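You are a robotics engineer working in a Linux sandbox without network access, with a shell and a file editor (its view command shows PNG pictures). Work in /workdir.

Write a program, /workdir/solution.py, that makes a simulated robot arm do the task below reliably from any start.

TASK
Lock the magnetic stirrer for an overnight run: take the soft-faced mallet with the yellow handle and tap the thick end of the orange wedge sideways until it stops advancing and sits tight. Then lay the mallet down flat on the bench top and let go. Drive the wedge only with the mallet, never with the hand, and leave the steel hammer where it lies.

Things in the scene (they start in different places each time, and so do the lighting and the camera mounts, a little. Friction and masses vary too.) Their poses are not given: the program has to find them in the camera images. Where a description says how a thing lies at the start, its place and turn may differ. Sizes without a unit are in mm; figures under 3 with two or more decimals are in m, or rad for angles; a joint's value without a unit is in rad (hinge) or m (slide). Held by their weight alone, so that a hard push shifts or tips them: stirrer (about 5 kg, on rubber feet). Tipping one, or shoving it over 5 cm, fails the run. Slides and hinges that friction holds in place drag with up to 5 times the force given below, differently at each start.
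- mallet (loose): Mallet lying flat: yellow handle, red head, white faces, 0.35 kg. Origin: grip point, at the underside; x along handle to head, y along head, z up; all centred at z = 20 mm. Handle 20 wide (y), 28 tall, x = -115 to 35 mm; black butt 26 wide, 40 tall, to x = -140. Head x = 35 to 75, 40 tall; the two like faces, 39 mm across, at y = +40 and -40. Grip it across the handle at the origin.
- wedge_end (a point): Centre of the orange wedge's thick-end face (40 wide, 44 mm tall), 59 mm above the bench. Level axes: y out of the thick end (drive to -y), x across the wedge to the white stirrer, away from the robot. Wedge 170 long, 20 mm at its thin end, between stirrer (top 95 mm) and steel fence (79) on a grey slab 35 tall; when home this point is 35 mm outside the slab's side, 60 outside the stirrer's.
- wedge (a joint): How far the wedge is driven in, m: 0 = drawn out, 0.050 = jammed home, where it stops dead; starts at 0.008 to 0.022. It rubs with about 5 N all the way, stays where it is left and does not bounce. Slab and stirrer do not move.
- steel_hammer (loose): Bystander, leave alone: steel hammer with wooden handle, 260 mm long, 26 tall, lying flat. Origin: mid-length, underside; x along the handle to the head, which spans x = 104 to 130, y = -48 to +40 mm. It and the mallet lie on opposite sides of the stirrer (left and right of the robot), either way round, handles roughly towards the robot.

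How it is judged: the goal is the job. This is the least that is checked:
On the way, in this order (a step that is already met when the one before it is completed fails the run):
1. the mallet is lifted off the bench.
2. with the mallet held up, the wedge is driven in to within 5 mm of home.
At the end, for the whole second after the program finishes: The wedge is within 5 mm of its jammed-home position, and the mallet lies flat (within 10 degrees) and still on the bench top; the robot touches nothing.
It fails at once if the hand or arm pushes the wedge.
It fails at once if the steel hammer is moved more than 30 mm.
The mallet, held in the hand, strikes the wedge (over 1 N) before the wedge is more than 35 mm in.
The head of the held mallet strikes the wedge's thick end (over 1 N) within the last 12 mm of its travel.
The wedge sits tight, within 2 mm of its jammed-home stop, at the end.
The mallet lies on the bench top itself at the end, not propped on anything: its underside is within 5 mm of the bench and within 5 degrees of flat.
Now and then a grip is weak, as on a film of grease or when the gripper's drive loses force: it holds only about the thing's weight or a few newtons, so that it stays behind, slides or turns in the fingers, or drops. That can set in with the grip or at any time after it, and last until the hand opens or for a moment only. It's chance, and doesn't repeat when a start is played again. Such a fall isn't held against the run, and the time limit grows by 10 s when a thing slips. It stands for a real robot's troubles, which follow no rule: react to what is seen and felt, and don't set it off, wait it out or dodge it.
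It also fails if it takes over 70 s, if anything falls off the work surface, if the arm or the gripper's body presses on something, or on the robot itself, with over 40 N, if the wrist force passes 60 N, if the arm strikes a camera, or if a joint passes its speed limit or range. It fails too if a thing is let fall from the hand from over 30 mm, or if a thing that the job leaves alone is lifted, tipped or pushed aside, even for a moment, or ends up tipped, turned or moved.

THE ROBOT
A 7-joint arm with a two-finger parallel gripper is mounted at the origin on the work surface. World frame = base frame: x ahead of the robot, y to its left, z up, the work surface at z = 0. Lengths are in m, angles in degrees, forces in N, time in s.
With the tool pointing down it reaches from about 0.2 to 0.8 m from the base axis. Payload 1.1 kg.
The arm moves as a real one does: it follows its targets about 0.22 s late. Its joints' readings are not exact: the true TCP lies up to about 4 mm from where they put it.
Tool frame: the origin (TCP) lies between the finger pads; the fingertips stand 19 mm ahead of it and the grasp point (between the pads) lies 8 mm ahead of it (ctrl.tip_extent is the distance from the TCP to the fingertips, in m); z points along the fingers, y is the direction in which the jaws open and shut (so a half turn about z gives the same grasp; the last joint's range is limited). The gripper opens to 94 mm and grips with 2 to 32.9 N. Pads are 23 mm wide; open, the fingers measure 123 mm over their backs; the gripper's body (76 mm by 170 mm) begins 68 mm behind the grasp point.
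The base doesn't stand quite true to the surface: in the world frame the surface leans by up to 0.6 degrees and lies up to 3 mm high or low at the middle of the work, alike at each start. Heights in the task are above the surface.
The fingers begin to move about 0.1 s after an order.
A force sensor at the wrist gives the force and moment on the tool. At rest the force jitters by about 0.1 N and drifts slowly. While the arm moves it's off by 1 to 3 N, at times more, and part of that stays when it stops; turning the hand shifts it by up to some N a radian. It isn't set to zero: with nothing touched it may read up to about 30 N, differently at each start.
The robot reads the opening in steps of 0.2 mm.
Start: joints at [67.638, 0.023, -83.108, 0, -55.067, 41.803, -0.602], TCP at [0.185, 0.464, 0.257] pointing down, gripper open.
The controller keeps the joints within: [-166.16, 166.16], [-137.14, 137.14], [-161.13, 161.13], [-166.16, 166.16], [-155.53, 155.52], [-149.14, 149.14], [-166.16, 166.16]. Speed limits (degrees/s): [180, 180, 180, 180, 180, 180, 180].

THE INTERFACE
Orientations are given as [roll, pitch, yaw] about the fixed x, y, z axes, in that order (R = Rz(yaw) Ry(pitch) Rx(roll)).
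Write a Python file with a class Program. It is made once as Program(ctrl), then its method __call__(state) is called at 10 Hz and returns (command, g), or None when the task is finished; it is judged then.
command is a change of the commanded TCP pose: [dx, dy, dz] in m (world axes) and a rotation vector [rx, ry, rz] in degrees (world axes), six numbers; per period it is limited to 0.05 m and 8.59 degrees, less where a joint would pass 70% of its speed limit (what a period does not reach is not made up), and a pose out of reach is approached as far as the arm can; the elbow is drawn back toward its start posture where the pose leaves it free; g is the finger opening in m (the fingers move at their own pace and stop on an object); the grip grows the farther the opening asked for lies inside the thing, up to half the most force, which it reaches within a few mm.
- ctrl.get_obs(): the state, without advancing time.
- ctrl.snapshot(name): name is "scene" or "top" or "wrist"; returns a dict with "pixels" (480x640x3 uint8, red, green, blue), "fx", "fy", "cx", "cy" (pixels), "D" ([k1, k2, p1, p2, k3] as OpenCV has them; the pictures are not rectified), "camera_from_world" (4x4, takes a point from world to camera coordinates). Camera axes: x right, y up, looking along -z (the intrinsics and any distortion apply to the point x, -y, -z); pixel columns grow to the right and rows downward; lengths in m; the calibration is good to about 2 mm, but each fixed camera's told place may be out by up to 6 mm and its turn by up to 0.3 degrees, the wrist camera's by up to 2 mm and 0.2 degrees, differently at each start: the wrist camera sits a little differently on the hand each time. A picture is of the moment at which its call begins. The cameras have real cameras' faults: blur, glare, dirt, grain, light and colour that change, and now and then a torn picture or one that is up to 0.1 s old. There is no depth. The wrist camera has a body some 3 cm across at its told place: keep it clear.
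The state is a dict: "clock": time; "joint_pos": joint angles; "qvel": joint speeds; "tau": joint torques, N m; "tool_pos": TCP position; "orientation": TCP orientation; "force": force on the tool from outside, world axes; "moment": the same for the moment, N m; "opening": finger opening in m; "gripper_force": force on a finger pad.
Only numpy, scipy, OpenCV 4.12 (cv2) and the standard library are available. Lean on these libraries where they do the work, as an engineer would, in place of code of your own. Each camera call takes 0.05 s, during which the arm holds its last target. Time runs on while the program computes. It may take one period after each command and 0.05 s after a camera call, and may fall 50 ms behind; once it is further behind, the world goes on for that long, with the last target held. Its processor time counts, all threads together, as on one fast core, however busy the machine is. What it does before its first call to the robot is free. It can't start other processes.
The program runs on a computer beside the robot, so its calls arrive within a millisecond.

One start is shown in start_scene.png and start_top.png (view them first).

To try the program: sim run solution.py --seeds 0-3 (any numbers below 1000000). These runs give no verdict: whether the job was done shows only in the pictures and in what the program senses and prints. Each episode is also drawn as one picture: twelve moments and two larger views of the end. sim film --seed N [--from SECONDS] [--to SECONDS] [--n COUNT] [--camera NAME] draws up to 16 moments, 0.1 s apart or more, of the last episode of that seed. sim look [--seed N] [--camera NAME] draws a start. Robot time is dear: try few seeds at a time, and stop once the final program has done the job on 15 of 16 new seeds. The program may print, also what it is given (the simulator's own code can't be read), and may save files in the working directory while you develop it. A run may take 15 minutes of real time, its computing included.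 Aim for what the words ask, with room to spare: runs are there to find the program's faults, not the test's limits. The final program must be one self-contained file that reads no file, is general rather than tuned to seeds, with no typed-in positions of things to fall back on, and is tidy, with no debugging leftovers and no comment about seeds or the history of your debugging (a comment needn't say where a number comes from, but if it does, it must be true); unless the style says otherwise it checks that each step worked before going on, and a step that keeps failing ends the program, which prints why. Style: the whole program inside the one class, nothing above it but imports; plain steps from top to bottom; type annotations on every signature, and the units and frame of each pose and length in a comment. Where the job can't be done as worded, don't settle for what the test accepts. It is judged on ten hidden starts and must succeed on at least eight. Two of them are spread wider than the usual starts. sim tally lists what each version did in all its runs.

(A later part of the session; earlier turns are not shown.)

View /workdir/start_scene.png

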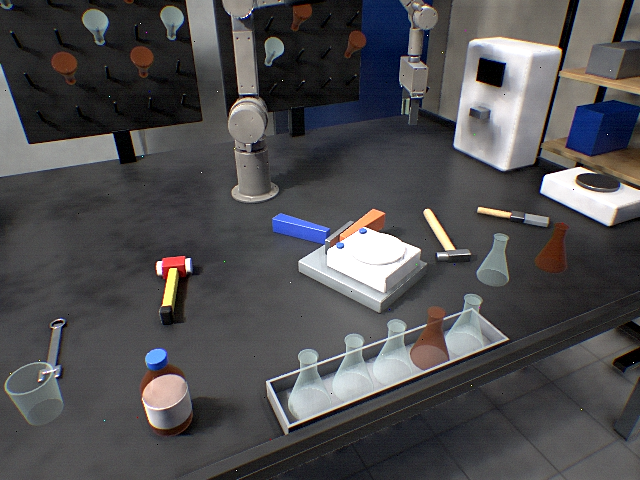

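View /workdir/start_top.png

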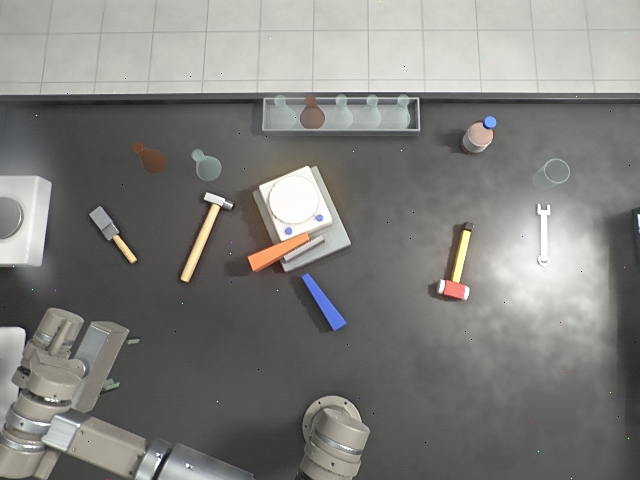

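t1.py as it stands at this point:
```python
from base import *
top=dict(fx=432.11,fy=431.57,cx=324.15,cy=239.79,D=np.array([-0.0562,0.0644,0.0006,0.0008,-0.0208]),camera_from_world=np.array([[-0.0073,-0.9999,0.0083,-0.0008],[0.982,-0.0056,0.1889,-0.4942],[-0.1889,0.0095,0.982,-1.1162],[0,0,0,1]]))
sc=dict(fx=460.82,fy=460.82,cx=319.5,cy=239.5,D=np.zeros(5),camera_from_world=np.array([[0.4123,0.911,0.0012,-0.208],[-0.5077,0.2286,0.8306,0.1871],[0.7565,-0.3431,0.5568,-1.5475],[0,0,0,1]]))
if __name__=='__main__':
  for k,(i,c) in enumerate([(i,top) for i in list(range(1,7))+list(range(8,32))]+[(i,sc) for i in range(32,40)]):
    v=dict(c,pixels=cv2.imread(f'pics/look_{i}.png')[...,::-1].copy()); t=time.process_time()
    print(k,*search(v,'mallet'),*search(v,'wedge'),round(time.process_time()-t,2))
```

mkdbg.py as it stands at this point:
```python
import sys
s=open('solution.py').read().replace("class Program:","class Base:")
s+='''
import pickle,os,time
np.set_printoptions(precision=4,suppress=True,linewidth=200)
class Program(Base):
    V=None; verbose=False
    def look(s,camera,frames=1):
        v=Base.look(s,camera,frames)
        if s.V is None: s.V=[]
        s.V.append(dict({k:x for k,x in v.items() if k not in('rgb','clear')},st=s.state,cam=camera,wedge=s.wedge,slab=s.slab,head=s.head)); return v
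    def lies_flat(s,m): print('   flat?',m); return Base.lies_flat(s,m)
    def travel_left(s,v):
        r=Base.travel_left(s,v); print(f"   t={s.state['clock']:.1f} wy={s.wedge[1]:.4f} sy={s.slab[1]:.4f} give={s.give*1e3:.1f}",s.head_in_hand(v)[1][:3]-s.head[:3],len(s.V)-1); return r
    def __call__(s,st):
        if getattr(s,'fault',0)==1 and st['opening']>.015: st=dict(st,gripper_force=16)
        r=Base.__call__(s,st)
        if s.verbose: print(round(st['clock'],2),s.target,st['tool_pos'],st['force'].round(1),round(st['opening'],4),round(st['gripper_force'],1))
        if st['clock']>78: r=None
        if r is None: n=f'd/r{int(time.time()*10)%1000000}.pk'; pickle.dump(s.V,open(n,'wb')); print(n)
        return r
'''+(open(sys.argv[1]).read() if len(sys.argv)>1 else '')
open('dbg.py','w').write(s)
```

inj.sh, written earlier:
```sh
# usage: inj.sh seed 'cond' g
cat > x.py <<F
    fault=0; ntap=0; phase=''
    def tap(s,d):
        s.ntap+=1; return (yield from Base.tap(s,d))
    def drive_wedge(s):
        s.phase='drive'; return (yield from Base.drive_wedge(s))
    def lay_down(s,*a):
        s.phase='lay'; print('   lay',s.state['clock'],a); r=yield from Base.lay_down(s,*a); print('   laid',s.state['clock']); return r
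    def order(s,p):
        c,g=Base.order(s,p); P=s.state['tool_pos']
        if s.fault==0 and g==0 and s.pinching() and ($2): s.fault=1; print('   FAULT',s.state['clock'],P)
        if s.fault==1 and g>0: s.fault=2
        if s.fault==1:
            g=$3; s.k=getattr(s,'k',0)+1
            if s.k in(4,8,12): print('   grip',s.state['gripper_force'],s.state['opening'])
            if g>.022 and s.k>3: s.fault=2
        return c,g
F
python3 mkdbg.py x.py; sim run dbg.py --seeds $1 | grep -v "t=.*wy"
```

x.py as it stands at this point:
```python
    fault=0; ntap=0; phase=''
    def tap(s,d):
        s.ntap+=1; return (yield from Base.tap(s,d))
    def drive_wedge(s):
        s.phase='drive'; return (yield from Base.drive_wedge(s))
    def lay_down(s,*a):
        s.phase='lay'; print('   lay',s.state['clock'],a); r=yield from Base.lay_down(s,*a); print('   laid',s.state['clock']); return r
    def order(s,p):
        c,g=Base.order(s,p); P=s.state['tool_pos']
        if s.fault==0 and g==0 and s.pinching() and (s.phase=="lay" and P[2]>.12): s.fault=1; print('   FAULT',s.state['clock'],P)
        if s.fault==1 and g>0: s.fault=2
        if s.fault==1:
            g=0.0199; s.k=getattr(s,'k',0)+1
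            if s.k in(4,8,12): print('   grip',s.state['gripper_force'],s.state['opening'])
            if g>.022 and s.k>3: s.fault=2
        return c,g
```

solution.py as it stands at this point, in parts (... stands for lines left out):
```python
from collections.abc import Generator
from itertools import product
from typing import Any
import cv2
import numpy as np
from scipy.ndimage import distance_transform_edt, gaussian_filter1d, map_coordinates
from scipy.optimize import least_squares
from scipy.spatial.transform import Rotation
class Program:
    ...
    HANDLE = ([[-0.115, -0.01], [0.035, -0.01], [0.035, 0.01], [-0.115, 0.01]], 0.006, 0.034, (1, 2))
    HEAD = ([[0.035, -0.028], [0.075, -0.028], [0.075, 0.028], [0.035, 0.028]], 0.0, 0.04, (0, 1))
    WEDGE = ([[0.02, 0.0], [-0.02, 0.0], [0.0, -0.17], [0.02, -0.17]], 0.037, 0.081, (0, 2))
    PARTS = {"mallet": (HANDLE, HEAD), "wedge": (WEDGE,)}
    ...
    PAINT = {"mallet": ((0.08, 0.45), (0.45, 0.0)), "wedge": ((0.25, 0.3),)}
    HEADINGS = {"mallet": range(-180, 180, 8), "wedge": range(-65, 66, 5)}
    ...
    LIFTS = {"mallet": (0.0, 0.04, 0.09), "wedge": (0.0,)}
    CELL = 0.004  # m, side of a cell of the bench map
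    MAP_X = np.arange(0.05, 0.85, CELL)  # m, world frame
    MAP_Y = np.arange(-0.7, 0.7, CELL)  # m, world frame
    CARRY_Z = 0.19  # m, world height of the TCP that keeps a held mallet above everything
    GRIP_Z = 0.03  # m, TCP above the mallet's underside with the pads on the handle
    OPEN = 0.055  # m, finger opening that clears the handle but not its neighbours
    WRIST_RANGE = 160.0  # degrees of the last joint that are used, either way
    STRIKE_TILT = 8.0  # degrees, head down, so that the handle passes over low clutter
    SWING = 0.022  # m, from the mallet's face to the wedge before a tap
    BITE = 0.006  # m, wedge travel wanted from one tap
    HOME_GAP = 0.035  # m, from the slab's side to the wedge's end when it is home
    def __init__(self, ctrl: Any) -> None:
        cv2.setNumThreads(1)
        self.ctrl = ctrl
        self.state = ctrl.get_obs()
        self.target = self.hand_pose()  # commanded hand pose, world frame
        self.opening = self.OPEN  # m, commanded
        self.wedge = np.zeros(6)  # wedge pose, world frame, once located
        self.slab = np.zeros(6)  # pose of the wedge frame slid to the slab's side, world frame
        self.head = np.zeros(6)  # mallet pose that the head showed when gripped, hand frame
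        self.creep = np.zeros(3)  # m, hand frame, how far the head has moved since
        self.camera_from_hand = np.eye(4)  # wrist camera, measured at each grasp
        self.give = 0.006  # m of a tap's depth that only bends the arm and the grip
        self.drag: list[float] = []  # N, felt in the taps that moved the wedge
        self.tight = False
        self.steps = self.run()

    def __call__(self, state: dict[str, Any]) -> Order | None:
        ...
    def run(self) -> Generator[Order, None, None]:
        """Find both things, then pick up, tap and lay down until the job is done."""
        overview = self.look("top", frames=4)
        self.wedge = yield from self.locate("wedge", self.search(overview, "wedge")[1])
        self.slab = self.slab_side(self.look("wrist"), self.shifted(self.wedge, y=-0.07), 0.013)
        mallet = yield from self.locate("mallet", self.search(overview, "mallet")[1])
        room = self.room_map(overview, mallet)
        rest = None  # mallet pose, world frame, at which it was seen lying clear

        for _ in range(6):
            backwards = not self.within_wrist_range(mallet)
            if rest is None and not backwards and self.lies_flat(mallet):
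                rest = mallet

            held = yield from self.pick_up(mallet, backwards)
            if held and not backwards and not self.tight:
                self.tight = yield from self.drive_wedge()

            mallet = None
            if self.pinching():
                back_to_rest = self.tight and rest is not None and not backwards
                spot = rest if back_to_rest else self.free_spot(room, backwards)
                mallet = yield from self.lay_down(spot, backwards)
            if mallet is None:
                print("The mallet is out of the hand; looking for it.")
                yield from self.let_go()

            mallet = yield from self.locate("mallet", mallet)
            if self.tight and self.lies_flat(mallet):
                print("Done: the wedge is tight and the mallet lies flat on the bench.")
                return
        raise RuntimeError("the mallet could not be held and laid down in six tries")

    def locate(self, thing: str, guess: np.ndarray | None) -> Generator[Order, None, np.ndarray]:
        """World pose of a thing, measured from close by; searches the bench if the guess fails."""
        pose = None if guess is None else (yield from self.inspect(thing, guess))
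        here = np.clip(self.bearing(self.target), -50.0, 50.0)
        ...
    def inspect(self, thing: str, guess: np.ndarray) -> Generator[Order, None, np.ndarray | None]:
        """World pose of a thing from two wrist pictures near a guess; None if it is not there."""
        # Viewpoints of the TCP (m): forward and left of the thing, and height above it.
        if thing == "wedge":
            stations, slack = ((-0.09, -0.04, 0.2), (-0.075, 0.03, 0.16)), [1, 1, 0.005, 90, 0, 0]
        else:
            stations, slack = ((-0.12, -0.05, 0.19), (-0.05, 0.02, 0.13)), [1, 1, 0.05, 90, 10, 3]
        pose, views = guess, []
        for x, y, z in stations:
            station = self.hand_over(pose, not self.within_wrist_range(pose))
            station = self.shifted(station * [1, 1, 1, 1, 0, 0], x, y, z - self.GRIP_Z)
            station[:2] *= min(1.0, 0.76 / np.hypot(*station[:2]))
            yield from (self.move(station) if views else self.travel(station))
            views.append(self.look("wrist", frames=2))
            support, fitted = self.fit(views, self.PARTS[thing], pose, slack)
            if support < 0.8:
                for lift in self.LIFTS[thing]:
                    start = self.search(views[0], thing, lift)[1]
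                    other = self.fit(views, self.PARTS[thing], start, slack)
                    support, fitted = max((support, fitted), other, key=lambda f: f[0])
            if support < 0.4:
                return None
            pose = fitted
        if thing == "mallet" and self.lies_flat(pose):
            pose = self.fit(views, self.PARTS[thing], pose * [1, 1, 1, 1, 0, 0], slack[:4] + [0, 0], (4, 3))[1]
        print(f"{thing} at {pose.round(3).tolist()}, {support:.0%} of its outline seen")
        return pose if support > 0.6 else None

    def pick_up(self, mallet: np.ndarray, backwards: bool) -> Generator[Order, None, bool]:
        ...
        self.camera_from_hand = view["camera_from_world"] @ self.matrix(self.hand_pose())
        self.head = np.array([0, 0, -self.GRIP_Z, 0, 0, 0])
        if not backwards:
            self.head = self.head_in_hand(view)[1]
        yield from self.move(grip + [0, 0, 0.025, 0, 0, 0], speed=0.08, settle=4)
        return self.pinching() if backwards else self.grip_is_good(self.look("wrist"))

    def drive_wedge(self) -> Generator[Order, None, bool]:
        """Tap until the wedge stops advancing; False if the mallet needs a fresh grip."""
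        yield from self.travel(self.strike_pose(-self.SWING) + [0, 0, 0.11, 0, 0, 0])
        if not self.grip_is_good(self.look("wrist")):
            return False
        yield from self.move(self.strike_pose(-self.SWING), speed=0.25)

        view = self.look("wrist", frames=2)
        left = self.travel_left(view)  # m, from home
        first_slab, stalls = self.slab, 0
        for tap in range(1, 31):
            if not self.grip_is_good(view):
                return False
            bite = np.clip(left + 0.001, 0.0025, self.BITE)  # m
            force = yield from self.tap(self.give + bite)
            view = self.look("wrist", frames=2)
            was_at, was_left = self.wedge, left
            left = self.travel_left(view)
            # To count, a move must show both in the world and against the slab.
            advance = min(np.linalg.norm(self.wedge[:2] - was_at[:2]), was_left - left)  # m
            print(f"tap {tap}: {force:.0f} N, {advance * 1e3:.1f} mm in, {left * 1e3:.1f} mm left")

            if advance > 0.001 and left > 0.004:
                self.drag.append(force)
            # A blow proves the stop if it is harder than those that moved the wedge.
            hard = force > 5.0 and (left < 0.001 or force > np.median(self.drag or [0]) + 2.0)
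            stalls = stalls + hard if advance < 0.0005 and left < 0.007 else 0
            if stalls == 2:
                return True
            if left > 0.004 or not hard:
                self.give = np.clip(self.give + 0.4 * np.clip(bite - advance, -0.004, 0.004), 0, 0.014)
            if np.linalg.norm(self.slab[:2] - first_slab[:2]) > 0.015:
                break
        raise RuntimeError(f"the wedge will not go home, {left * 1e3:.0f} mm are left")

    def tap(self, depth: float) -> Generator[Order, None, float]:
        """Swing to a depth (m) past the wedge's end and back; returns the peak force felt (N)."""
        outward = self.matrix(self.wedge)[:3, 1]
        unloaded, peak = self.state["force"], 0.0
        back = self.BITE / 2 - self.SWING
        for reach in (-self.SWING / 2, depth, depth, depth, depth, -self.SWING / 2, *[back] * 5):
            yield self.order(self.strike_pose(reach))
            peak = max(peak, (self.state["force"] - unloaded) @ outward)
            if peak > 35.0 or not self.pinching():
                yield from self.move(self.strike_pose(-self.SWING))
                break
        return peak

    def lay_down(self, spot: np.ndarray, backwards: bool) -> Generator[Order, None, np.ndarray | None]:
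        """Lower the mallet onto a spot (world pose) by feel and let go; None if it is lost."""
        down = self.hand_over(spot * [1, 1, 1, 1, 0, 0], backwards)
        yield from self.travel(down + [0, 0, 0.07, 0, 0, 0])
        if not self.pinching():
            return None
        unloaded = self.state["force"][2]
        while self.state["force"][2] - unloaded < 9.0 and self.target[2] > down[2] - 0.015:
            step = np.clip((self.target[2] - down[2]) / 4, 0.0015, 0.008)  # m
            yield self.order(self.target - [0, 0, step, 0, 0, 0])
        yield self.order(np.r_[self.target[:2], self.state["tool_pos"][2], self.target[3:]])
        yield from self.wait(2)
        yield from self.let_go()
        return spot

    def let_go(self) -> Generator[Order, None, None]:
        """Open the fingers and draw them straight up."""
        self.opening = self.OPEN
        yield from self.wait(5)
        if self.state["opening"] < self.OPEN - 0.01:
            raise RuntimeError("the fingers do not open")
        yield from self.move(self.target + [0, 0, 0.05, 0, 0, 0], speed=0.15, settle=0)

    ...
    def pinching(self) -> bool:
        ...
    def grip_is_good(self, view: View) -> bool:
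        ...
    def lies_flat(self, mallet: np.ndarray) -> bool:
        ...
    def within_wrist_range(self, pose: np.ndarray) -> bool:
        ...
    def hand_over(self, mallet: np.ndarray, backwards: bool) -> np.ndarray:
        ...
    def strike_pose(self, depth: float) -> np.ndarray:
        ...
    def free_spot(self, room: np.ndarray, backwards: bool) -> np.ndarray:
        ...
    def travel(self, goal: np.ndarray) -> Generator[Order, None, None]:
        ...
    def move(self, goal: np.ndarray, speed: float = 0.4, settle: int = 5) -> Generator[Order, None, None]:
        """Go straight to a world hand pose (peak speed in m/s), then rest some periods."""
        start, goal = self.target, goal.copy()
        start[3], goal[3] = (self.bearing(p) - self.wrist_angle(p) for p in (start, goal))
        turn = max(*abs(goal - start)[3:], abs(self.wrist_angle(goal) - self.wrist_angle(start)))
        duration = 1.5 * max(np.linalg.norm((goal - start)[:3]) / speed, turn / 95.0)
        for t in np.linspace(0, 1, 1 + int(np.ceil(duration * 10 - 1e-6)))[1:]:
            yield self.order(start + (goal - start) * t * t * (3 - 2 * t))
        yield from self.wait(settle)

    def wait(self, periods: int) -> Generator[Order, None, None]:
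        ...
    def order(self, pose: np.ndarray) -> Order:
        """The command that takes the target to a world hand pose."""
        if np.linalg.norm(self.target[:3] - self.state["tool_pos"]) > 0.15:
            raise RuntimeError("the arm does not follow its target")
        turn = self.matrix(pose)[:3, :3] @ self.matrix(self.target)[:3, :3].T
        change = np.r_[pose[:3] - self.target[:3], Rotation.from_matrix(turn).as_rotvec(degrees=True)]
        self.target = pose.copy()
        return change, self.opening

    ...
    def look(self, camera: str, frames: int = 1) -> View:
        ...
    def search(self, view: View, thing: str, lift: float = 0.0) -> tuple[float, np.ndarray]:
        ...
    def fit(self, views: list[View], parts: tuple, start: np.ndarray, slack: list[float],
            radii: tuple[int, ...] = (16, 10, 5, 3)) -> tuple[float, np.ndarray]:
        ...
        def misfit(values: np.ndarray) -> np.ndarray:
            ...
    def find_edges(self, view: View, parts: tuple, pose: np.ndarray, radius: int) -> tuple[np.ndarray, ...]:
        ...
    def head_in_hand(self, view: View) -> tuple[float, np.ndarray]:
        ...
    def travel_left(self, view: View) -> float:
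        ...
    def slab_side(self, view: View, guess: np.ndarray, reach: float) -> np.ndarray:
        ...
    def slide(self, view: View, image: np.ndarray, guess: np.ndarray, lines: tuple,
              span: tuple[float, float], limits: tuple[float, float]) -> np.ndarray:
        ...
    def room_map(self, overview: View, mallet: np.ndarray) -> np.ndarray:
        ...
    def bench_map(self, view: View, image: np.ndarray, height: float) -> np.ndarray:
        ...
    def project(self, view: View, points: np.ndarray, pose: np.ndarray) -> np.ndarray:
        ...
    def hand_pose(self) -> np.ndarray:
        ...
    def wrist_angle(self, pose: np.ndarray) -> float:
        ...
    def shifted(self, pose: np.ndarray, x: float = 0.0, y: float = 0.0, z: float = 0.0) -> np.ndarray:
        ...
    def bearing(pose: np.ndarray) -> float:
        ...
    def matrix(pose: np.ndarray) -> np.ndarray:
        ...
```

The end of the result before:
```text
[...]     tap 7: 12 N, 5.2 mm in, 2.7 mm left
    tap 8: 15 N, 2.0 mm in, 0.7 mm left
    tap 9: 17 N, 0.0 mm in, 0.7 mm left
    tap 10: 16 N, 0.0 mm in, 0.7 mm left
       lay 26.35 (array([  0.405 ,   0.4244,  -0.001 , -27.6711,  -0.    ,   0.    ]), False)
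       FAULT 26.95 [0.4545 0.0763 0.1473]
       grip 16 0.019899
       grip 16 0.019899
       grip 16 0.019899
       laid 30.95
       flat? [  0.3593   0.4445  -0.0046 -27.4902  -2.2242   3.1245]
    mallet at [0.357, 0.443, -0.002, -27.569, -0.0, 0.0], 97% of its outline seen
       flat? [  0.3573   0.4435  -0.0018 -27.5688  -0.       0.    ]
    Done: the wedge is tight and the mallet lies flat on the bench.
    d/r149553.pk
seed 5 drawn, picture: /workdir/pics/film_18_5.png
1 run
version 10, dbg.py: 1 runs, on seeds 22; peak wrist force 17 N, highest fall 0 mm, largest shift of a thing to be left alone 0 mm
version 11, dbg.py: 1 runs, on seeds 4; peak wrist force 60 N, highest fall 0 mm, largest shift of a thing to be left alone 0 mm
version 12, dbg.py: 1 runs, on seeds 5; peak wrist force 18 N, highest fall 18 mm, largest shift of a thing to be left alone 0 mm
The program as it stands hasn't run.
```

```bash
cd /workdir; sim film --seed 4 --from 10 --to 18.3 --n 16 --camera wrist; sim film --seed 4 --from 10 --to 18.3 --n 16 --camera scene; sim film --seed 5 --from 26.5 --to 31 --n 16 --camera scene
```

View /workdir/pics/part_4_4.png

View /workdir/pics/part_5_4.png

View /workdir/pics/part_6_5.png

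```text
picture: /workdir/pics/part_4_4.png
picture: /workdir/pics/part_5_4.png
picture: /workdir/pics/part_6_5.png
```

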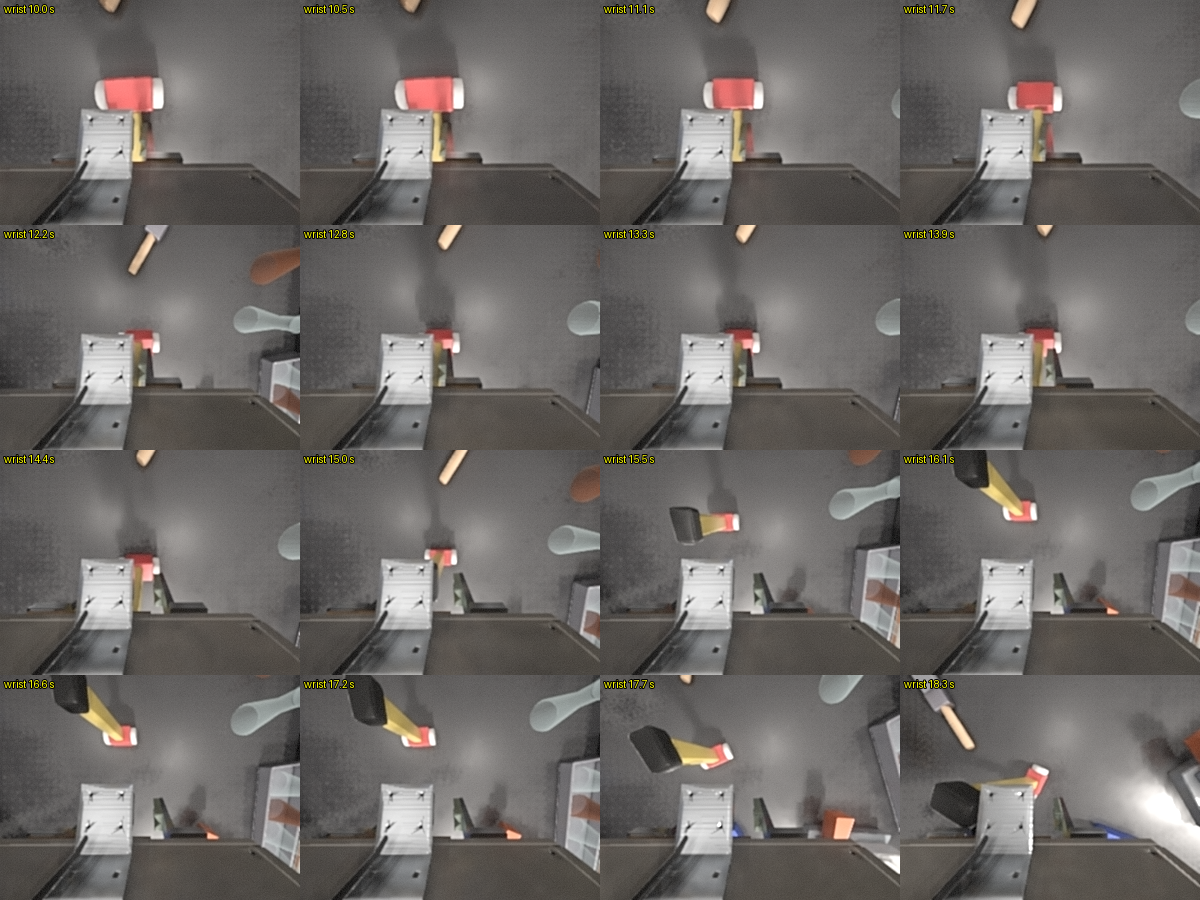

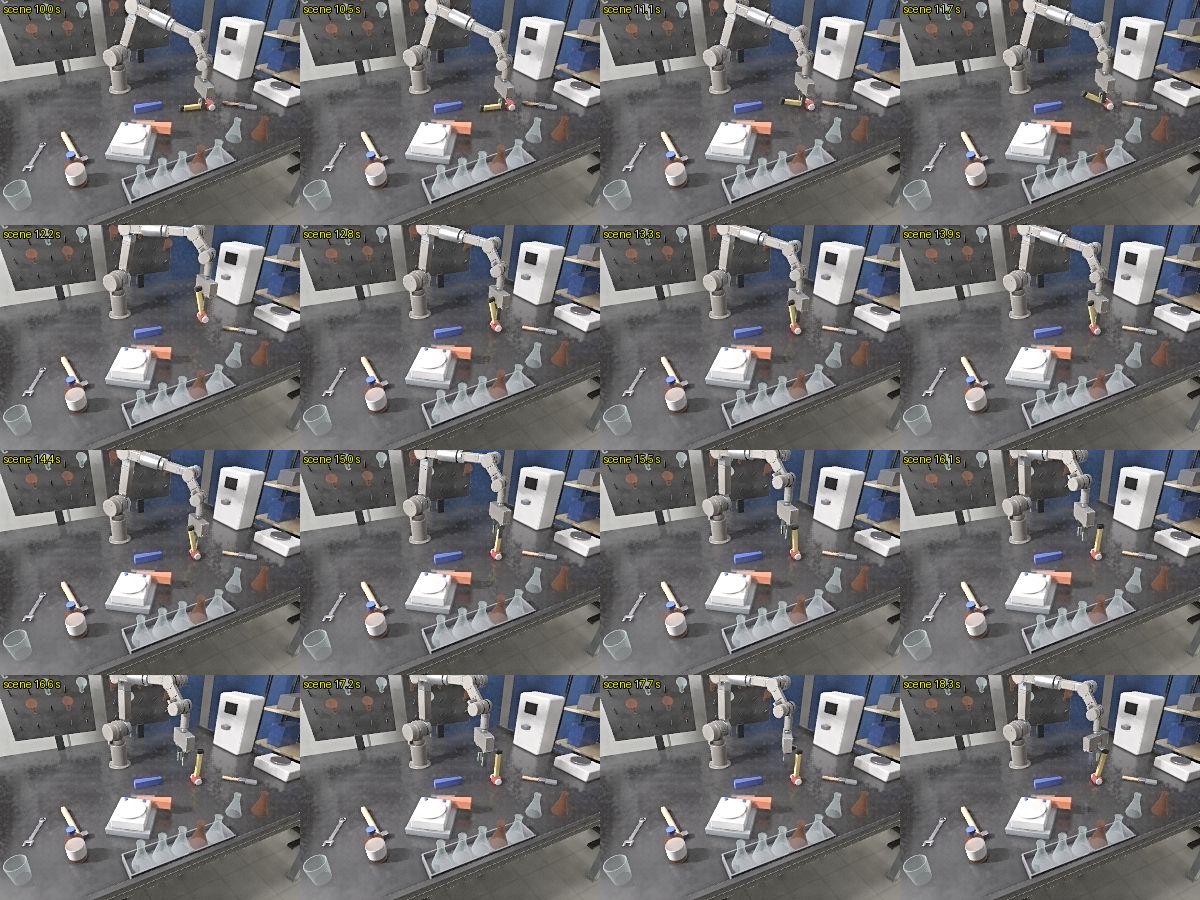

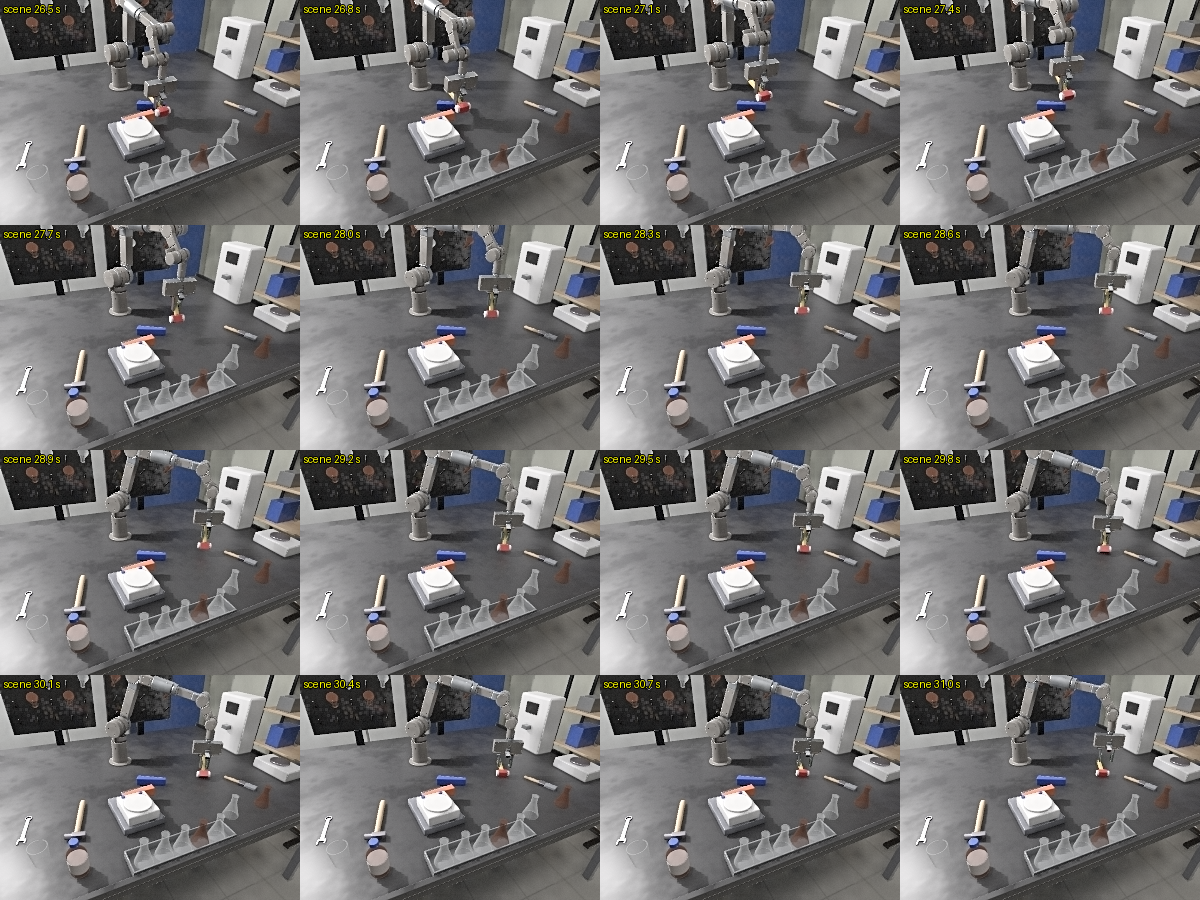

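```bash
cd /workdir; python3 - <<'E'
s=open('solution.py').read()
a=s.index("    def lay_down("); b=s.index("    def let_go(")
s=s[:a]+'''    def lay_down(self, spot: np.ndarray, backwards: bool) -> Generator[Order, None, None]:
        """Carry the mallet to a spot (world pose) and lower it by feel until it lies there."""
        down = self.hand_over(spot, backwards)
        yield from self.travel(down + [0, 0, 0.085, 0, 0, 0])
        if not self.pinching():
            return
        run_up = self.shifted(spot, x=0.06) - spot  # m, world frame, towards the head
        unloaded = self.state["force"][2]
        if backwards or not self.grip_is_good(self.look("wrist")):
            yield from self.move(self.target + run_up, settle=2)
            yield from self.lower(down[2] + 0.052, down[2] + 0.052, unloaded + 4.0)
        else:
            yield from self.lower(down[2], down[2] - 0.015, unloaded + 9.0)

        # A mallet that hangs head down would be left standing: draw it flat in an arc.
        start = self.target
        if start[2] > down[2] + 0.015:
            fall = np.array([0, 0, start[2] - down[2] - 0.008, 0, 0, 0])  # m
            for angle in np.linspace(0, np.pi / 2, 15)[1:]:
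                yield self.order(start - run_up * np.sin(angle) - fall * (1 - np.cos(angle)))
                if self.state["force"][2] > unloaded + 15.0:
                    break
            yield from self.wait(2)
            yield from self.lower(down[2], down[2] - 0.015, unloaded + 9.0)

    def lower(self, expected: float, lowest: float, limit: float) -> Generator[Order, None, None]:
        """Go down, ever slower towards the expected TCP height (m, world frame), until the
        upward force reading passes a limit (N) or the lowest height (m) is reached."""
        while self.target[2] > lowest:
            if self.state["force"][2] > limit:
                yield self.order(np.r_[self.target[:2], self.state["tool_pos"][2], self.target[3:]])
                break
            step = np.clip((self.target[2] - expected) / 4, 0.0015, 0.009)  # m
            yield self.order(self.target - [0, 0, step, 0, 0, 0])
        yield from self.wait(2)

'''+s[b:]
a=s.index("            held = yield from self.pick_up"); b=s.index('''            mallet = yield from self.locate("mallet", mallet)''')
s=s[:a]+'''            held = yield from self.pick_up(mallet, backwards)
            if held and not backwards and not self.tight:
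                self.tight = yield from self.drive_wedge()

            if not held and self.lies_flat(mallet):
                print("The grip did not hold; setting the mallet back.")
                grip_z = mallet[2] + self.GRIP_Z
                yield from self.lower(grip_z, grip_z, self.state["force"][2] + 12.0)
            elif self.pinching():
                back_to_rest = self.tight and rest is not None and not backwards
                mallet = rest if back_to_rest else self.free_spot(room, backwards)
                yield from self.lay_down(mallet, backwards)
            if held and not self.pinching():
                print("The mallet has dropped; looking for it.")
                mallet = None
            yield from self.let_go()

'''+s[b:]
s=s.replace('''        duration = 1.5 * max(np.linalg.norm((goal - start)[:3]) / speed, turn / 95.0)
''','''        distance = np.linalg.norm((goal - start)[:3])  # m
        acceleration = 1.5 if self.pinching() else 4.0  # m/s^2
        duration = max(1.5 * distance / speed, 1.5 * turn / 95.0, np.sqrt(6 * distance / acceleration))
''')
s=s.replace('''            if support < 0.4:
                return None''','''            if support < 0.5:
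                return None''')
open('solution.py','w').write(s)
E
bash inj.sh 4 'True' 0.01992;  bash inj.sh 5 's.phase=="lay" and P[2]>.12' 0.01993; bash inj.sh 20 's.phase=="drive" and P[2]>.12' 0.01992;  bash inj.sh 23 's.ntap==5' 0.01996; sim tally | tail -5
```

```text
seed 4: ran (45.72 s, 0.47 s of it while the program computed)
  peaks (forces smoothed over 0.04 s; joint_speed as a share of its limit): {'wrist_N': 17.11, 'joint_speed': 0.41}
  printed:
    wedge at [0.641, 0.06, 0.005, -34.68, 0.0, 0.0], 100% of its outline seen
       flat? [ 0.4682  0.3669  0.0004 79.4755  0.6794  4.3244]
    mallet at [0.47, 0.367, 0.001, 78.938, 0.0, 0.0], 96% of its outline seen
       flat? [ 0.4702  0.3666  0.0007 78.9382  0.      0.    ]
       FAULT 10.0167 [0.4704 0.3672 0.0318]
       grip 16 0.020301
       grip 16 0.020301
       grip 16 0.019899
    Poor grip: 16 N at 20 mm, head 26 mm out of place and 90% seen.
       flat? [ 0.4702  0.3666  0.0007 78.9382  0.      0.    ]
    The grip did not hold; setting the mallet back.
       flat? [ 0.4686  0.3669 -0.0013 77.3019  0.5092  4.3343]
    mallet at [0.471, 0.366, 0.0, 76.849, 0.0, 0.0], 96% of its outline seen
    tap 1: 7 N, 3.5 mm in, 31.3 mm left
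    tap 2: 7 N, 3.6 mm in, 27.7 mm left
    tap 3: 7 N, 3.7 mm in, 23.6 mm left
    tap 4: 7 N, 5.2 mm in, 18.4 mm left
    tap 5: 7 N, 4.6 mm in, 13.6 mm left
    tap 6: 7 N, 5.7 mm in, 7.3 mm left
    tap 7: 8 N, 4.3 mm in, 2.3 mm left
    tap 8: 15 N, 0.2 mm in, 2.1 mm left
    tap 9: 13 N, 0.3 mm in, 1.8 mm left
       lay 34.7667 (array([ 0.4702,  0.3666,  0.0007, 78.9382,  0.    ,  0.    ]), False)
       laid 40.7167
       flat? [ 0.4684  0.3685 -0.003  76.4144  0.3611  4.4676]
    mallet at [0.471, 0.368, -0.001, 75.977, 0.0, 0.0], 95% of its outline seen
       flat? [ 0.4706  0.3677 -0.0014 75.9766  0.      0.    ]
    Done: the wedge is tight and the mallet lies flat on the bench.
    d/r150629.pk
seed 4 drawn, picture: /workdir/pics/film_19_4.png
1 run
seed 5: ran (41.61 s, 1.26 s of it while the program computed)
  peaks (forces smoothed over 0.04 s; joint_speed as a share of its limit): {'wrist_N': 18.08, 'joint_speed': 0.42}
  printed:
    wedge at [0.506, 0.058, 0.005, 0.943, 0.0, 0.0], 100% of its outline seen
       flat? [  0.4068   0.4253  -0.0041 -27.8839  -1.5209   2.3362]
    mallet at [0.405, 0.424, -0.002, -27.752, -0.0, 0.0], 96% of its outline seen
       flat? [  0.4052   0.4244  -0.0016 -27.7523  -0.       0.    ]
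    tap 1: 12 N, 7.4 mm in, 35.1 mm left
    tap 2: 11 N, 3.6 mm in, 31.4 mm left
    tap 3: 12 N, 4.7 mm in, 26.7 mm left
    tap 4: 11 N, 4.4 mm in, 22.3 mm left
    tap 5: 12 N, 5.8 mm in, 16.4 mm left
    tap 6: 13 N, 5.3 mm in, 11.1 mm left
    tap 7: 12 N, 6.2 mm in, 4.9 mm left
    tap 8: 15 N, 3.2 mm in, 0.8 mm left
    tap 9: 16 N, 0.3 mm in, 0.4 mm left
    tap 10: 16 N, -0.3 mm in, 0.7 mm left
       lay 26.75 (array([  0.4052,   0.4244,  -0.0016, -27.7523,  -0.    ,   0.    ]), False)
       FAULT 27.35 [0.4535 0.0755 0.1232]
       grip 16 0.0201
       grip 16 0.019899
       grip 16 0.019899
    Poor grip: 16 N at 20 mm, head 0 mm out of place and 0% seen.
       laid 35.4
       flat? [  0.3396   0.2061  -0.0005 -17.0638   0.8159  -5.0078]
    mallet at [0.34, 0.209, 0.0, -16.456, 0.0, -0.0], 92% of its outline seen
       flat? [  0.3401   0.2085   0.0003 -16.4559   0.      -0.    ]
    Done: the wedge is tight and the mallet lies flat on the bench.
    d/r151023.pk
seed 5 drawn, picture: /workdir/pics/film_20_5.png
1 run
seed 20: ran (56.23 s, 0.38 s of it while the program computed)
  peaks (forces smoothed over 0.04 s; joint_speed as a share of its limit): {'wrist_N': 18.61, 'joint_speed': 0.35}
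  printed:
    wedge at [0.492, 0.204, 0.004, -9.677, 0.0, 0.0], 100% of its outline seen
       flat? [ 0.554  -0.4351  0.0045 19.7485 -0.657   2.5562]
    mallet at [0.554, -0.437, 0.006, 19.721, -0.0, 0.0], 94% of its outline seen
       flat? [ 0.5539 -0.4367  0.0062 19.7207 -0.      0.    ]
       FAULT 12.5333 [ 0.5547 -0.4368  0.1256]
       grip 16 0.019899
       grip 16 0.019899
       grip 16 0.019899
    Poor grip: 16 N at 20 mm, head 49 mm out of place and 86% seen.
       lay 15.9333 (array([  0.36  ,   0.28  ,   0.0041, -22.125 ,   0.    ,   0.    ]), False)
    Poor grip: 16 N at 20 mm, head 48 mm out of place and 84% seen.
       laid 22.5333
       flat? [  0.3623   0.2807  -0.0038 -21.9021  -0.92     3.197 ]
    mallet at [0.361, 0.279, -0.002, -21.938, -0.0, 0.0], 96% of its outline seen
    tap 1: 12 N, 3.9 mm in, 36.1 mm left
    tap 2: 11 N, 4.0 mm in, 31.9 mm left
    tap 3: 12 N, 2.2 mm in, 29.1 mm left
    tap 4: 12 N, 5.8 mm in, 23.3 mm left
    tap 5: 12 N, 4.5 mm in, 18.5 mm left
    tap 6: 12 N, 6.5 mm in, 12.0 mm left
    tap 7: 11 N, 5.4 mm in, 5.8 mm left
    tap 8: 17 N, 3.4 mm in, 1.9 mm left
    tap 9: 15 N, 0.1 mm in, 1.8 mm left
    tap 10: 17 N, -0.2 mm in, 2.0 mm left
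       lay 44.7833 (array([ 0.5539, -0.4367,  0.0062, 19.7207, -0.    ,  0.    ]), False)
       laid 51.3333
       flat? [ 0.5556 -0.4354  0.0047 19.8781 -1.0952  2.7672]
    mallet at [0.555, -0.437, 0.007, 19.887, -0.0, 0.0], 95% of its outline seen
       flat? [ 0.5555 -0.4372  0.0068 19.8873 -0.      0.    ]
    Done: the wedge is tight and the mallet lies flat on the bench.
    d/r151529.pk
seed 20 drawn, picture: /workdir/pics/film_21_20.png
1 run
seed 23: ran (56.47 s, 1.32 s of it while the program computed)
  peaks (forces smoothed over 0.04 s; joint_speed as a share of its limit): {'wrist_N': 46.02, 'joint_speed': 0.3}
  printed:
    wedge at [0.55, 0.216, 0.006, 4.185, 0.0, 0.0], 96% of its outline seen
       flat? [ 0.4923 -0.3442  0.0066 -5.3822 -1.1514  0.7906]
    mallet at [0.491, -0.345, 0.008, -5.185, -0.0, 0.0], 93% of its outline seen
       flat? [ 0.4915 -0.3447  0.008  -5.1851 -0.      0.    ]
    tap 1: 12 N, 2.6 mm in, 34.6 mm left
    tap 2: 12 N, 4.5 mm in, 29.9 mm left
    tap 3: 13 N, 3.8 mm in, 26.0 mm left
    tap 4: 13 N, 6.0 mm in, 19.7 mm left
       FAULT 21.55 [0.4944 0.2585 0.0842]
       grip 16 0.0201
       grip 16 0.019899
    tap 5: 2 N, 11.0 mm in, 8.5 mm left
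    Poor grip: 16 N at 20 mm, head 4 mm out of place and 20% seen.
       lay 22.75 (array([0.42  , 0.26  , 0.0056, 1.7595, 0.    , 0.    ]), False)
       grip 16 0.019899
    Poor grip: 16 N at 20 mm, head 0 mm out of place and 0% seen.
       laid 29.3
       flat? [ 0.4895  0.2339 -0.0004  6.6098 -2.4703 -2.7757]
    mallet at [0.489, 0.235, -0.003, 6.967, -0.0, -0.0], 100% of its outline seen
    tap 1: 13 N, 3.5 mm in, 6.8 mm left
    tap 2: 15 N, 3.2 mm in, 3.4 mm left
    tap 3: 16 N, 0.1 mm in, 3.2 mm left
    tap 4: 16 N, 0.5 mm in, 2.7 mm left
       lay 44.7167 (array([ 0.4915, -0.3447,  0.008 , -5.1851, -0.    ,  0.    ]), False)
       laid 51.4667
       flat? [ 0.492  -0.344   0.0042 -5.3086 -1.097   2.8911]
    mallet at [0.491, -0.346, 0.007, -5.279, -0.0, 0.0], 94% of its outline seen
       flat? [ 0.4911 -0.3457  0.0066 -5.2793 -0.      0.    ]
    Done: the wedge is tight and the mallet lies flat on the bench.
    d/r152010.pk
seed 23 drawn, picture: /workdir/pics/film_22_23.png
1 run
version 13, dbg.py: 1 runs, on seeds 4; peak wrist force 17 N, highest fall 0 mm, largest shift of a thing to be left alone 0 mm
version 14, dbg.py: 1 runs, on seeds 5; peak wrist force 18 N, highest fall 34 mm, largest shift of a thing to be left alone 4 mm
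version 15, dbg.py: 1 runs, on seeds 20; peak wrist force 19 N, highest fall 0 mm, largest shift of a thing to be left alone 0 mm
version 16, dbg.py: 1 runs, on seeds 23; peak wrist force 46 N, highest fall 8 mm, largest shift of a thing to be left alone 0 mm
The program as it stands hasn't run.
```

```bash
cd /workdir; sim film --seed 23 --from 21.5 --to 29.5 --n 16 --camera wrist; sim film --seed 5 --from 27 --to 33 --n 16 --camera scene
```

View /workdir/pics/part_7_23.png

View /workdir/pics/part_8_5.png

```text
picture: /workdir/pics/part_7_23.png
picture: /workdir/pics/part_8_5.png
```

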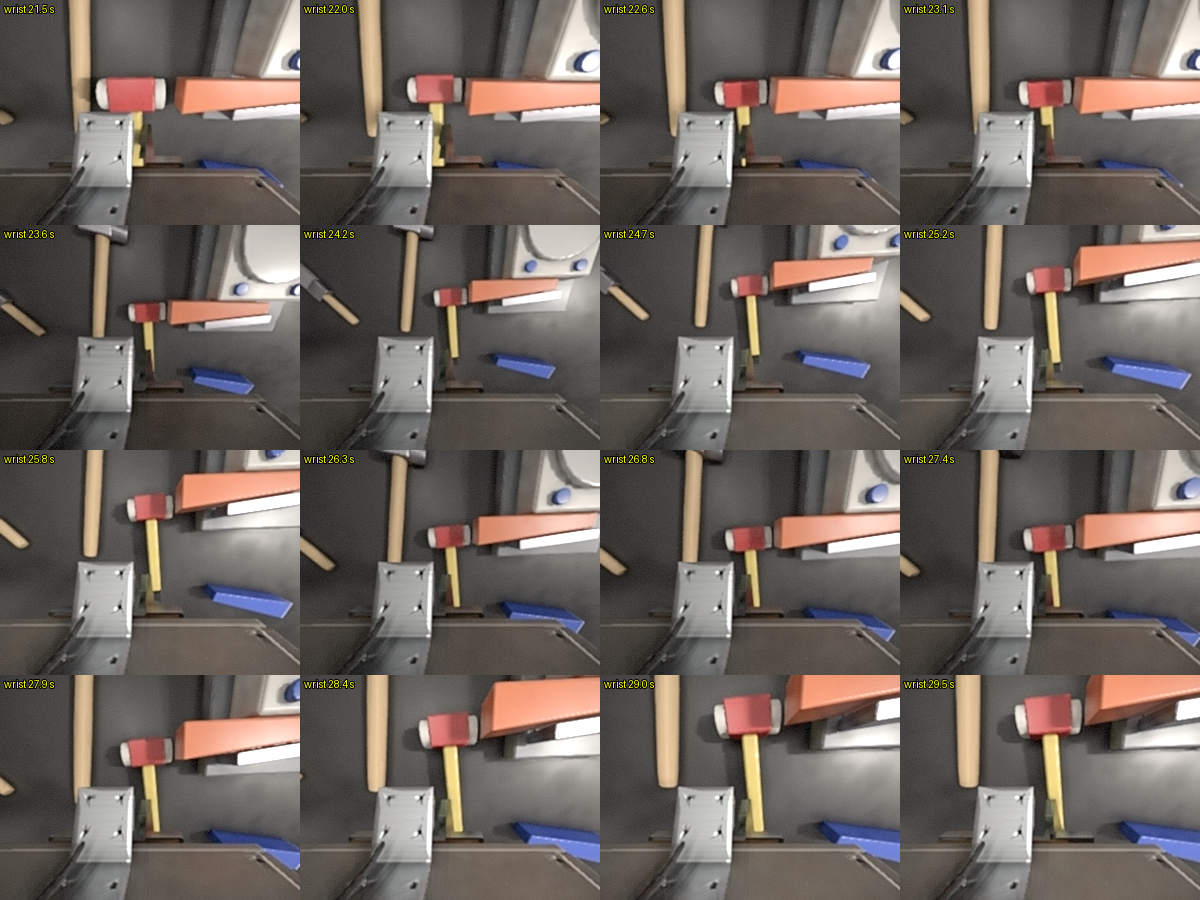

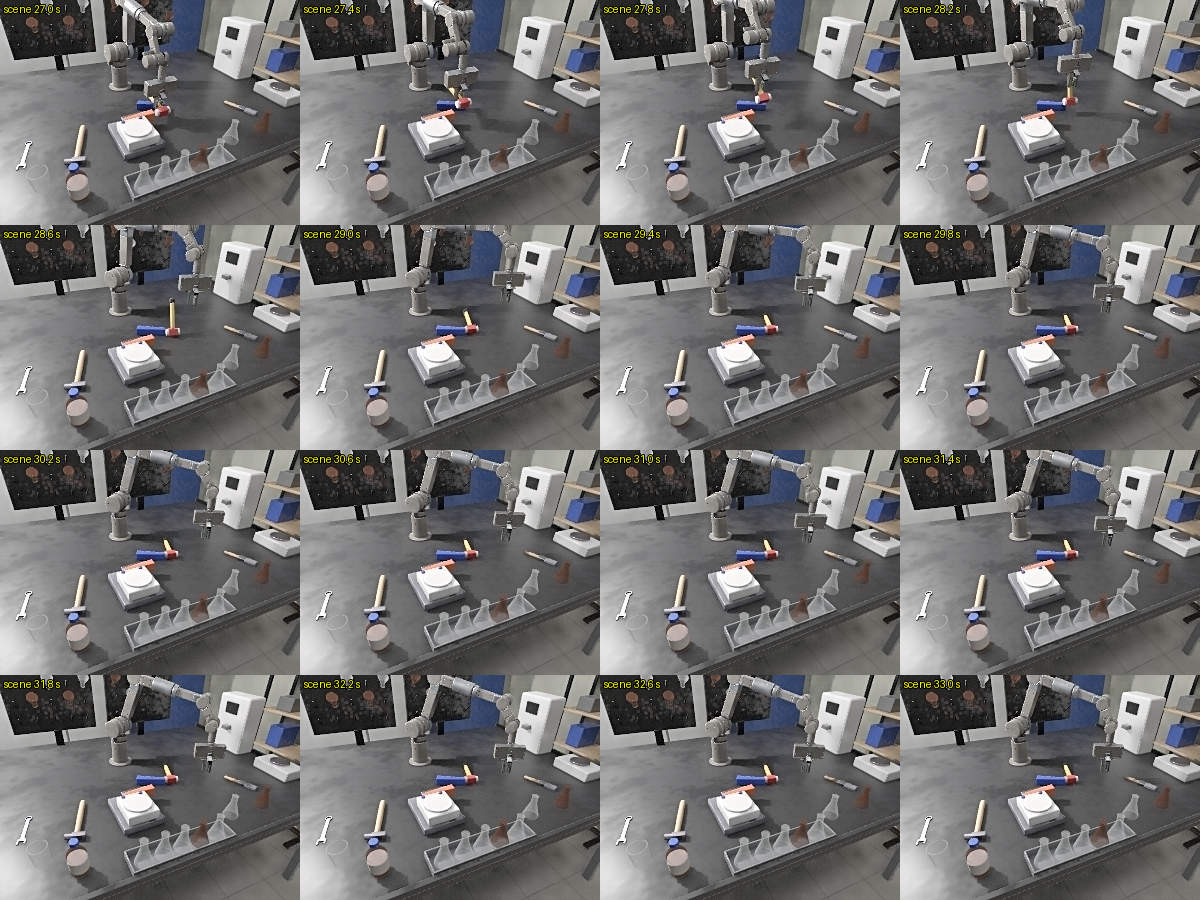

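```bash
cd /workdir; python3 - <<'E'
s=open('solution.py').read()
a=s.index("    def drive_wedge("); b=s.index("    def tap(")
s=s[:a]+'''    def drive_wedge(self) -> Generator[Order, None, bool]:
        """Tap until the wedge stops advancing; False if the mallet needs a fresh grip first."""
        yield from self.travel(self.strike_pose(-self.SWING) + [0, 0, 0.11, 0, 0, 0])
        if not self.grip_is_good(self.look("wrist")):
            return False
        yield from self.move(self.strike_pose(-self.SWING), speed=0.25)
        view = self.look("wrist", frames=2)
        if not self.grip_is_good(view):
            return False

        left = self.travel_left(view)  # m, from home
        first_slab, stalls = self.slab, 0
        for tap in range(1, 26):
            bite = np.clip(left + 0.001, 0.0025, self.BITE)  # m
            force = yield from self.tap(self.give + bite)
            view = self.look("wrist", frames=2)
            if not self.grip_is_good(view):
                return False

            # To count, a move must show both in the world and against the slab.
            was_at, was_left = self.wedge, left
            left = self.travel_left(view)
            advance = min(np.linalg.norm(self.wedge[:2] - was_at[:2]), was_left - left)  # m
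            print(f"tap {tap}: {force:.0f} N, {advance * 1e3:.1f} mm in, {left * 1e3:.1f} mm left")
            if advance > 0.001 and left > 0.004:
                self.drag.append(force)

            # A blow proves the stop if it is harder than those that moved the wedge,
            # or if the whole stirrer gives way instead.
            shoved = np.linalg.norm(self.slab[:2] - first_slab[:2])  # m
            hard = force > np.median(self.drag or [5.0]) + 2.0 or shoved > 0.008
            stalls = stalls + hard if advance < 0.0005 else 0
            self.tight = stalls >= 2 and left < 0.007
            if self.tight or stalls > 5 or shoved > 0.02:
                break
            if left > 0.004 or not hard:
                self.give = np.clip(self.give + 0.4 * np.clip(bite - advance, -0.004, 0.004), 0, 0.014)
        return True

'''+s[b:]
s=s.replace('''            if held and not backwards and not self.tight:
                self.tight = yield from self.drive_wedge()''','''            if held and not backwards and not tapped:
                tapped = yield from self.drive_wedge()''')
s=s.replace("back_to_rest = self.tight and","back_to_rest = tapped and")
s=s.replace('''            if self.tight and self.lies_flat(mallet):
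''','''            if tapped and self.lies_flat(mallet):
                if not self.tight:
                    raise RuntimeError("the wedge will not go home")
''')
s=s.replace('''seen lying clear
''','''seen lying clear
        tapped = False
''')
s=s.replace('self.state["tool_pos"]) > 0.15','self.state["tool_pos"]) > 0.2')
s=s.replace("self.give = 0.006 ","self.give = 0.007 ")
open('solution.py','w').write(s)
E
python3 - <<'E'
from t1 import *
from scipy.optimize import least_squares
for a,b in (((478,117),(161,353)),((207,127),(501,252))):
    r=least_squares(lambda p:np.r_[project(top,p)-a,project(sc,p)-b],[.7,0,.1]); print(r.x,r.fun)
E
sed -i 's/st\[.opening.\]>.015/st["gripper_force"]>.3/' mkdbg.py; python3 mkdbg.py; sim run dbg.py --seeds 8,9,13,18,19,27 | grep -v "t=.*wy\|flat?"
```

```text
[ 0.7962 -0.4038  0.1598] [-0.5499 -0.093  -0.3291 -0.0403]
[0.7801 0.3016 0.1367] [ 0.3601  0.2591  0.3386 -0.114 ]
seed 8: ran (38.94 s, 0.49 s of it while the program computed)
  peaks (forces smoothed over 0.04 s; joint_speed as a share of its limit): {'wrist_N': 16.78, 'joint_speed': 0.45}
  printed:
    wedge at [0.425, 0.149, 0.003, 7.05, 0.0, 0.0], 100% of its outline seen
    mallet at [0.491, 0.455, 0.001, -174.771, -0.0, 0.0], 100% of its outline seen
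    tap 1: 13 N, 5.8 mm in, 27.0 mm left
    tap 2: 12 N, 5.3 mm in, 21.7 mm left
    tap 3: 12 N, 3.8 mm in, 16.6 mm left
    tap 4: 12 N, 5.0 mm in, 11.6 mm left
    tap 5: 12 N, 5.6 mm in, 5.6 mm left
    tap 6: 16 N, 3.2 mm in, 2.1 mm left
    tap 7: 16 N, 0.0 mm in, 2.1 mm left
    tap 8: 16 N, -0.1 mm in, 2.2 mm left
    mallet at [0.488, 0.454, 0.002, -178.804, -0.0, 0.0], 100% of its outline seen
    Done: the wedge is tight and the mallet lies flat on the bench.
    d/r152929.pk
seed 9: ran (39.33 s, 0.47 s of it while the program computed)
  peaks (forces smoothed over 0.04 s; joint_speed as a share of its limit): {'wrist_N': 19.91, 'joint_speed': 0.34}
  printed:
    wedge at [0.589, 0.108, 0.007, 0.65, 0.0, 0.0], 100% of its outline seen
    mallet at [0.36, -0.304, 0.005, -148.571, -0.0, 0.0], 98% of its outline seen
    tap 1: 12 N, 6.0 mm in, 27.6 mm left
    tap 2: 12 N, 4.5 mm in, 23.1 mm left
    tap 3: 13 N, 6.1 mm in, 16.9 mm left
    tap 4: 12 N, 4.6 mm in, 12.3 mm left
    tap 5: 13 N, 6.7 mm in, 5.6 mm left
    tap 6: 15 N, 2.2 mm in, 1.3 mm left
    tap 7: 15 N, -0.3 mm in, 1.6 mm left
    tap 8: 14 N, 0.0 mm in, 1.6 mm left
    tap 9: 16 N, 0.0 mm in, 1.5 mm left
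    mallet at [0.359, -0.304, 0.004, -143.969, -0.0, 0.0], 98% of its outline seen
    Done: the wedge is tight and the mallet lies flat on the bench.
    d/r152943.pk
seed 13: ran (42.33 s, 0.47 s of it while the program computed)
  peaks (forces smoothed over 0.04 s; joint_speed as a share of its limit): {'wrist_N': 16.47, 'joint_speed': 0.44}
  printed:
    wedge at [0.599, 0.103, 0.007, -11.791, 0.0, 0.0], 100% of its outline seen
    mallet at [0.449, 0.311, 0.002, 175.416, -0.0, 0.0], 99% of its outline seen
    tap 1: 9 N, 5.6 mm in, 37.6 mm left
    tap 2: 9 N, 5.7 mm in, 31.4 mm left
    tap 3: 9 N, 4.3 mm in, 27.1 mm left
    tap 4: 9 N, 6.2 mm in, 20.2 mm left
    tap 5: 8 N, 4.8 mm in, 15.4 mm left
    tap 6: 9 N, 7.1 mm in, 8.3 mm left
    tap 7: 9 N, 4.6 mm in, 2.6 mm left
    tap 8: 14 N, 1.0 mm in, 1.6 mm left
    tap 9: 12 N, 0.0 mm in, 1.6 mm left
    tap 10: 14 N, -0.1 mm in, 1.7 mm left
    mallet at [0.449, 0.312, 0.001, 173.238, 0.0, 0.0], 99% of its outline seen
    Done: the wedge is tight and the mallet lies flat on the bench.
    d/r152944.pk
seed 18: ran (36.64 s, 0.49 s of it while the program computed)
  peaks (forces smoothed over 0.04 s; joint_speed as a share of its limit): {'wrist_N': 19.04, 'joint_speed': 0.28}
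  printed:
    wedge at [0.503, 0.094, 0.006, -27.767, 0.0, 0.0], 100% of its outline seen
    mallet at [0.327, -0.37, 0.005, -138.186, -0.0, 0.0], 97% of its outline seen
    tap 1: 13 N, 2.4 mm in, 28.7 mm left
    tap 2: 13 N, 4.2 mm in, 23.9 mm left
    tap 3: 13 N, 3.7 mm in, 20.2 mm left
    tap 4: 13 N, 6.5 mm in, 13.6 mm left
    tap 5: 12 N, 4.9 mm in, 8.5 mm left
    tap 6: 14 N, 6.1 mm in, 2.1 mm left
    tap 7: 15 N, 0.1 mm in, 1.6 mm left
    tap 8: 17 N, 0.0 mm in, 1.6 mm left
    mallet at [0.327, -0.37, 0.004, -136.546, -0.0, 0.0], 97% of its outline seen
    Done: the wedge is tight and the mallet lies flat on the bench.
    d/r152926.pk
seed 19: ran (38.4 s, 0.45 s of it while the program computed)
  peaks (forces smoothed over 0.04 s; joint_speed as a share of its limit): {'wrist_N': 15.01, 'joint_speed': 0.31}
  printed:
    wedge at [0.62, 0.097, 0.006, -25.037, 0.0, 0.0], 100% of its outline seen
    mallet at [0.58, -0.418, 0.008, -138.785, -0.0, 0.0], 98% of its outline seen
    tap 1: 7 N, 4.8 mm in, 36.8 mm left
    tap 2: 8 N, 3.9 mm in, 32.7 mm left
    tap 3: 7 N, 5.3 mm in, 27.2 mm left
    tap 4: 8 N, 4.1 mm in, 21.8 mm left
    tap 5: 7 N, 4.9 mm in, 16.9 mm left
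    tap 6: 7 N, 6.3 mm in, 10.5 mm left
    tap 7: 7 N, 6.5 mm in, 3.5 mm left
    tap 8: 13 N, 0.4 mm in, 2.4 mm left
    tap 9: 13 N, -0.5 mm in, 2.9 mm left
    mallet at [0.581, -0.419, 0.008, -137.344, -0.0, 0.0], 94% of its outline seen
    Done: the wedge is tight and the mallet lies flat on the bench.
    d/r153290.pk
seed 27: ran (38.6 s, 0.45 s of it while the program computed)
  peaks (forces smoothed over 0.04 s; joint_speed as a share of its limit): {'wrist_N': 18.64, 'joint_speed': 0.31}
  printed:
    wedge at [0.442, 0.205, 0.003, 1.394, 0.0, 0.0], 100% of its outline seen
    mallet at [0.531, -0.44, 0.008, 9.435, -0.0, 0.0], 95% of its outline seen
    tap 1: 14 N, 5.0 mm in, 26.7 mm left
    tap 2: 12 N, 5.6 mm in, 20.8 mm left
    tap 3: 12 N, 5.0 mm in, 15.8 mm left
    tap 4: 14 N, 5.9 mm in, 8.6 mm left
    tap 5: 12 N, 5.2 mm in, 3.3 mm left
    tap 6: 17 N, 1.1 mm in, 2.2 mm left
    tap 7: 16 N, 0.2 mm in, 2.0 mm left
    tap 8: 17 N, -0.2 mm in, 2.2 mm left
    mallet at [0.533, -0.442, 0.007, 10.041, -0.0, 0.0], 95% of its outline seen
    Done: the wedge is tight and the mallet lies flat on the bench.
    d/r153283.pk
seed 8 drawn, picture: /workdir/pics/film_28_8.png
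seed 9 drawn, picture: /workdir/pics/film_28_9.png
seed 13 drawn, picture: /workdir/pics/film_28_13.png
seed 18 drawn, picture: /workdir/pics/film_28_18.png
seed 19 drawn, picture: /workdir/pics/film_28_19.png
seed 27 drawn, picture: /workdir/pics/film_28_27.png
6 run
```

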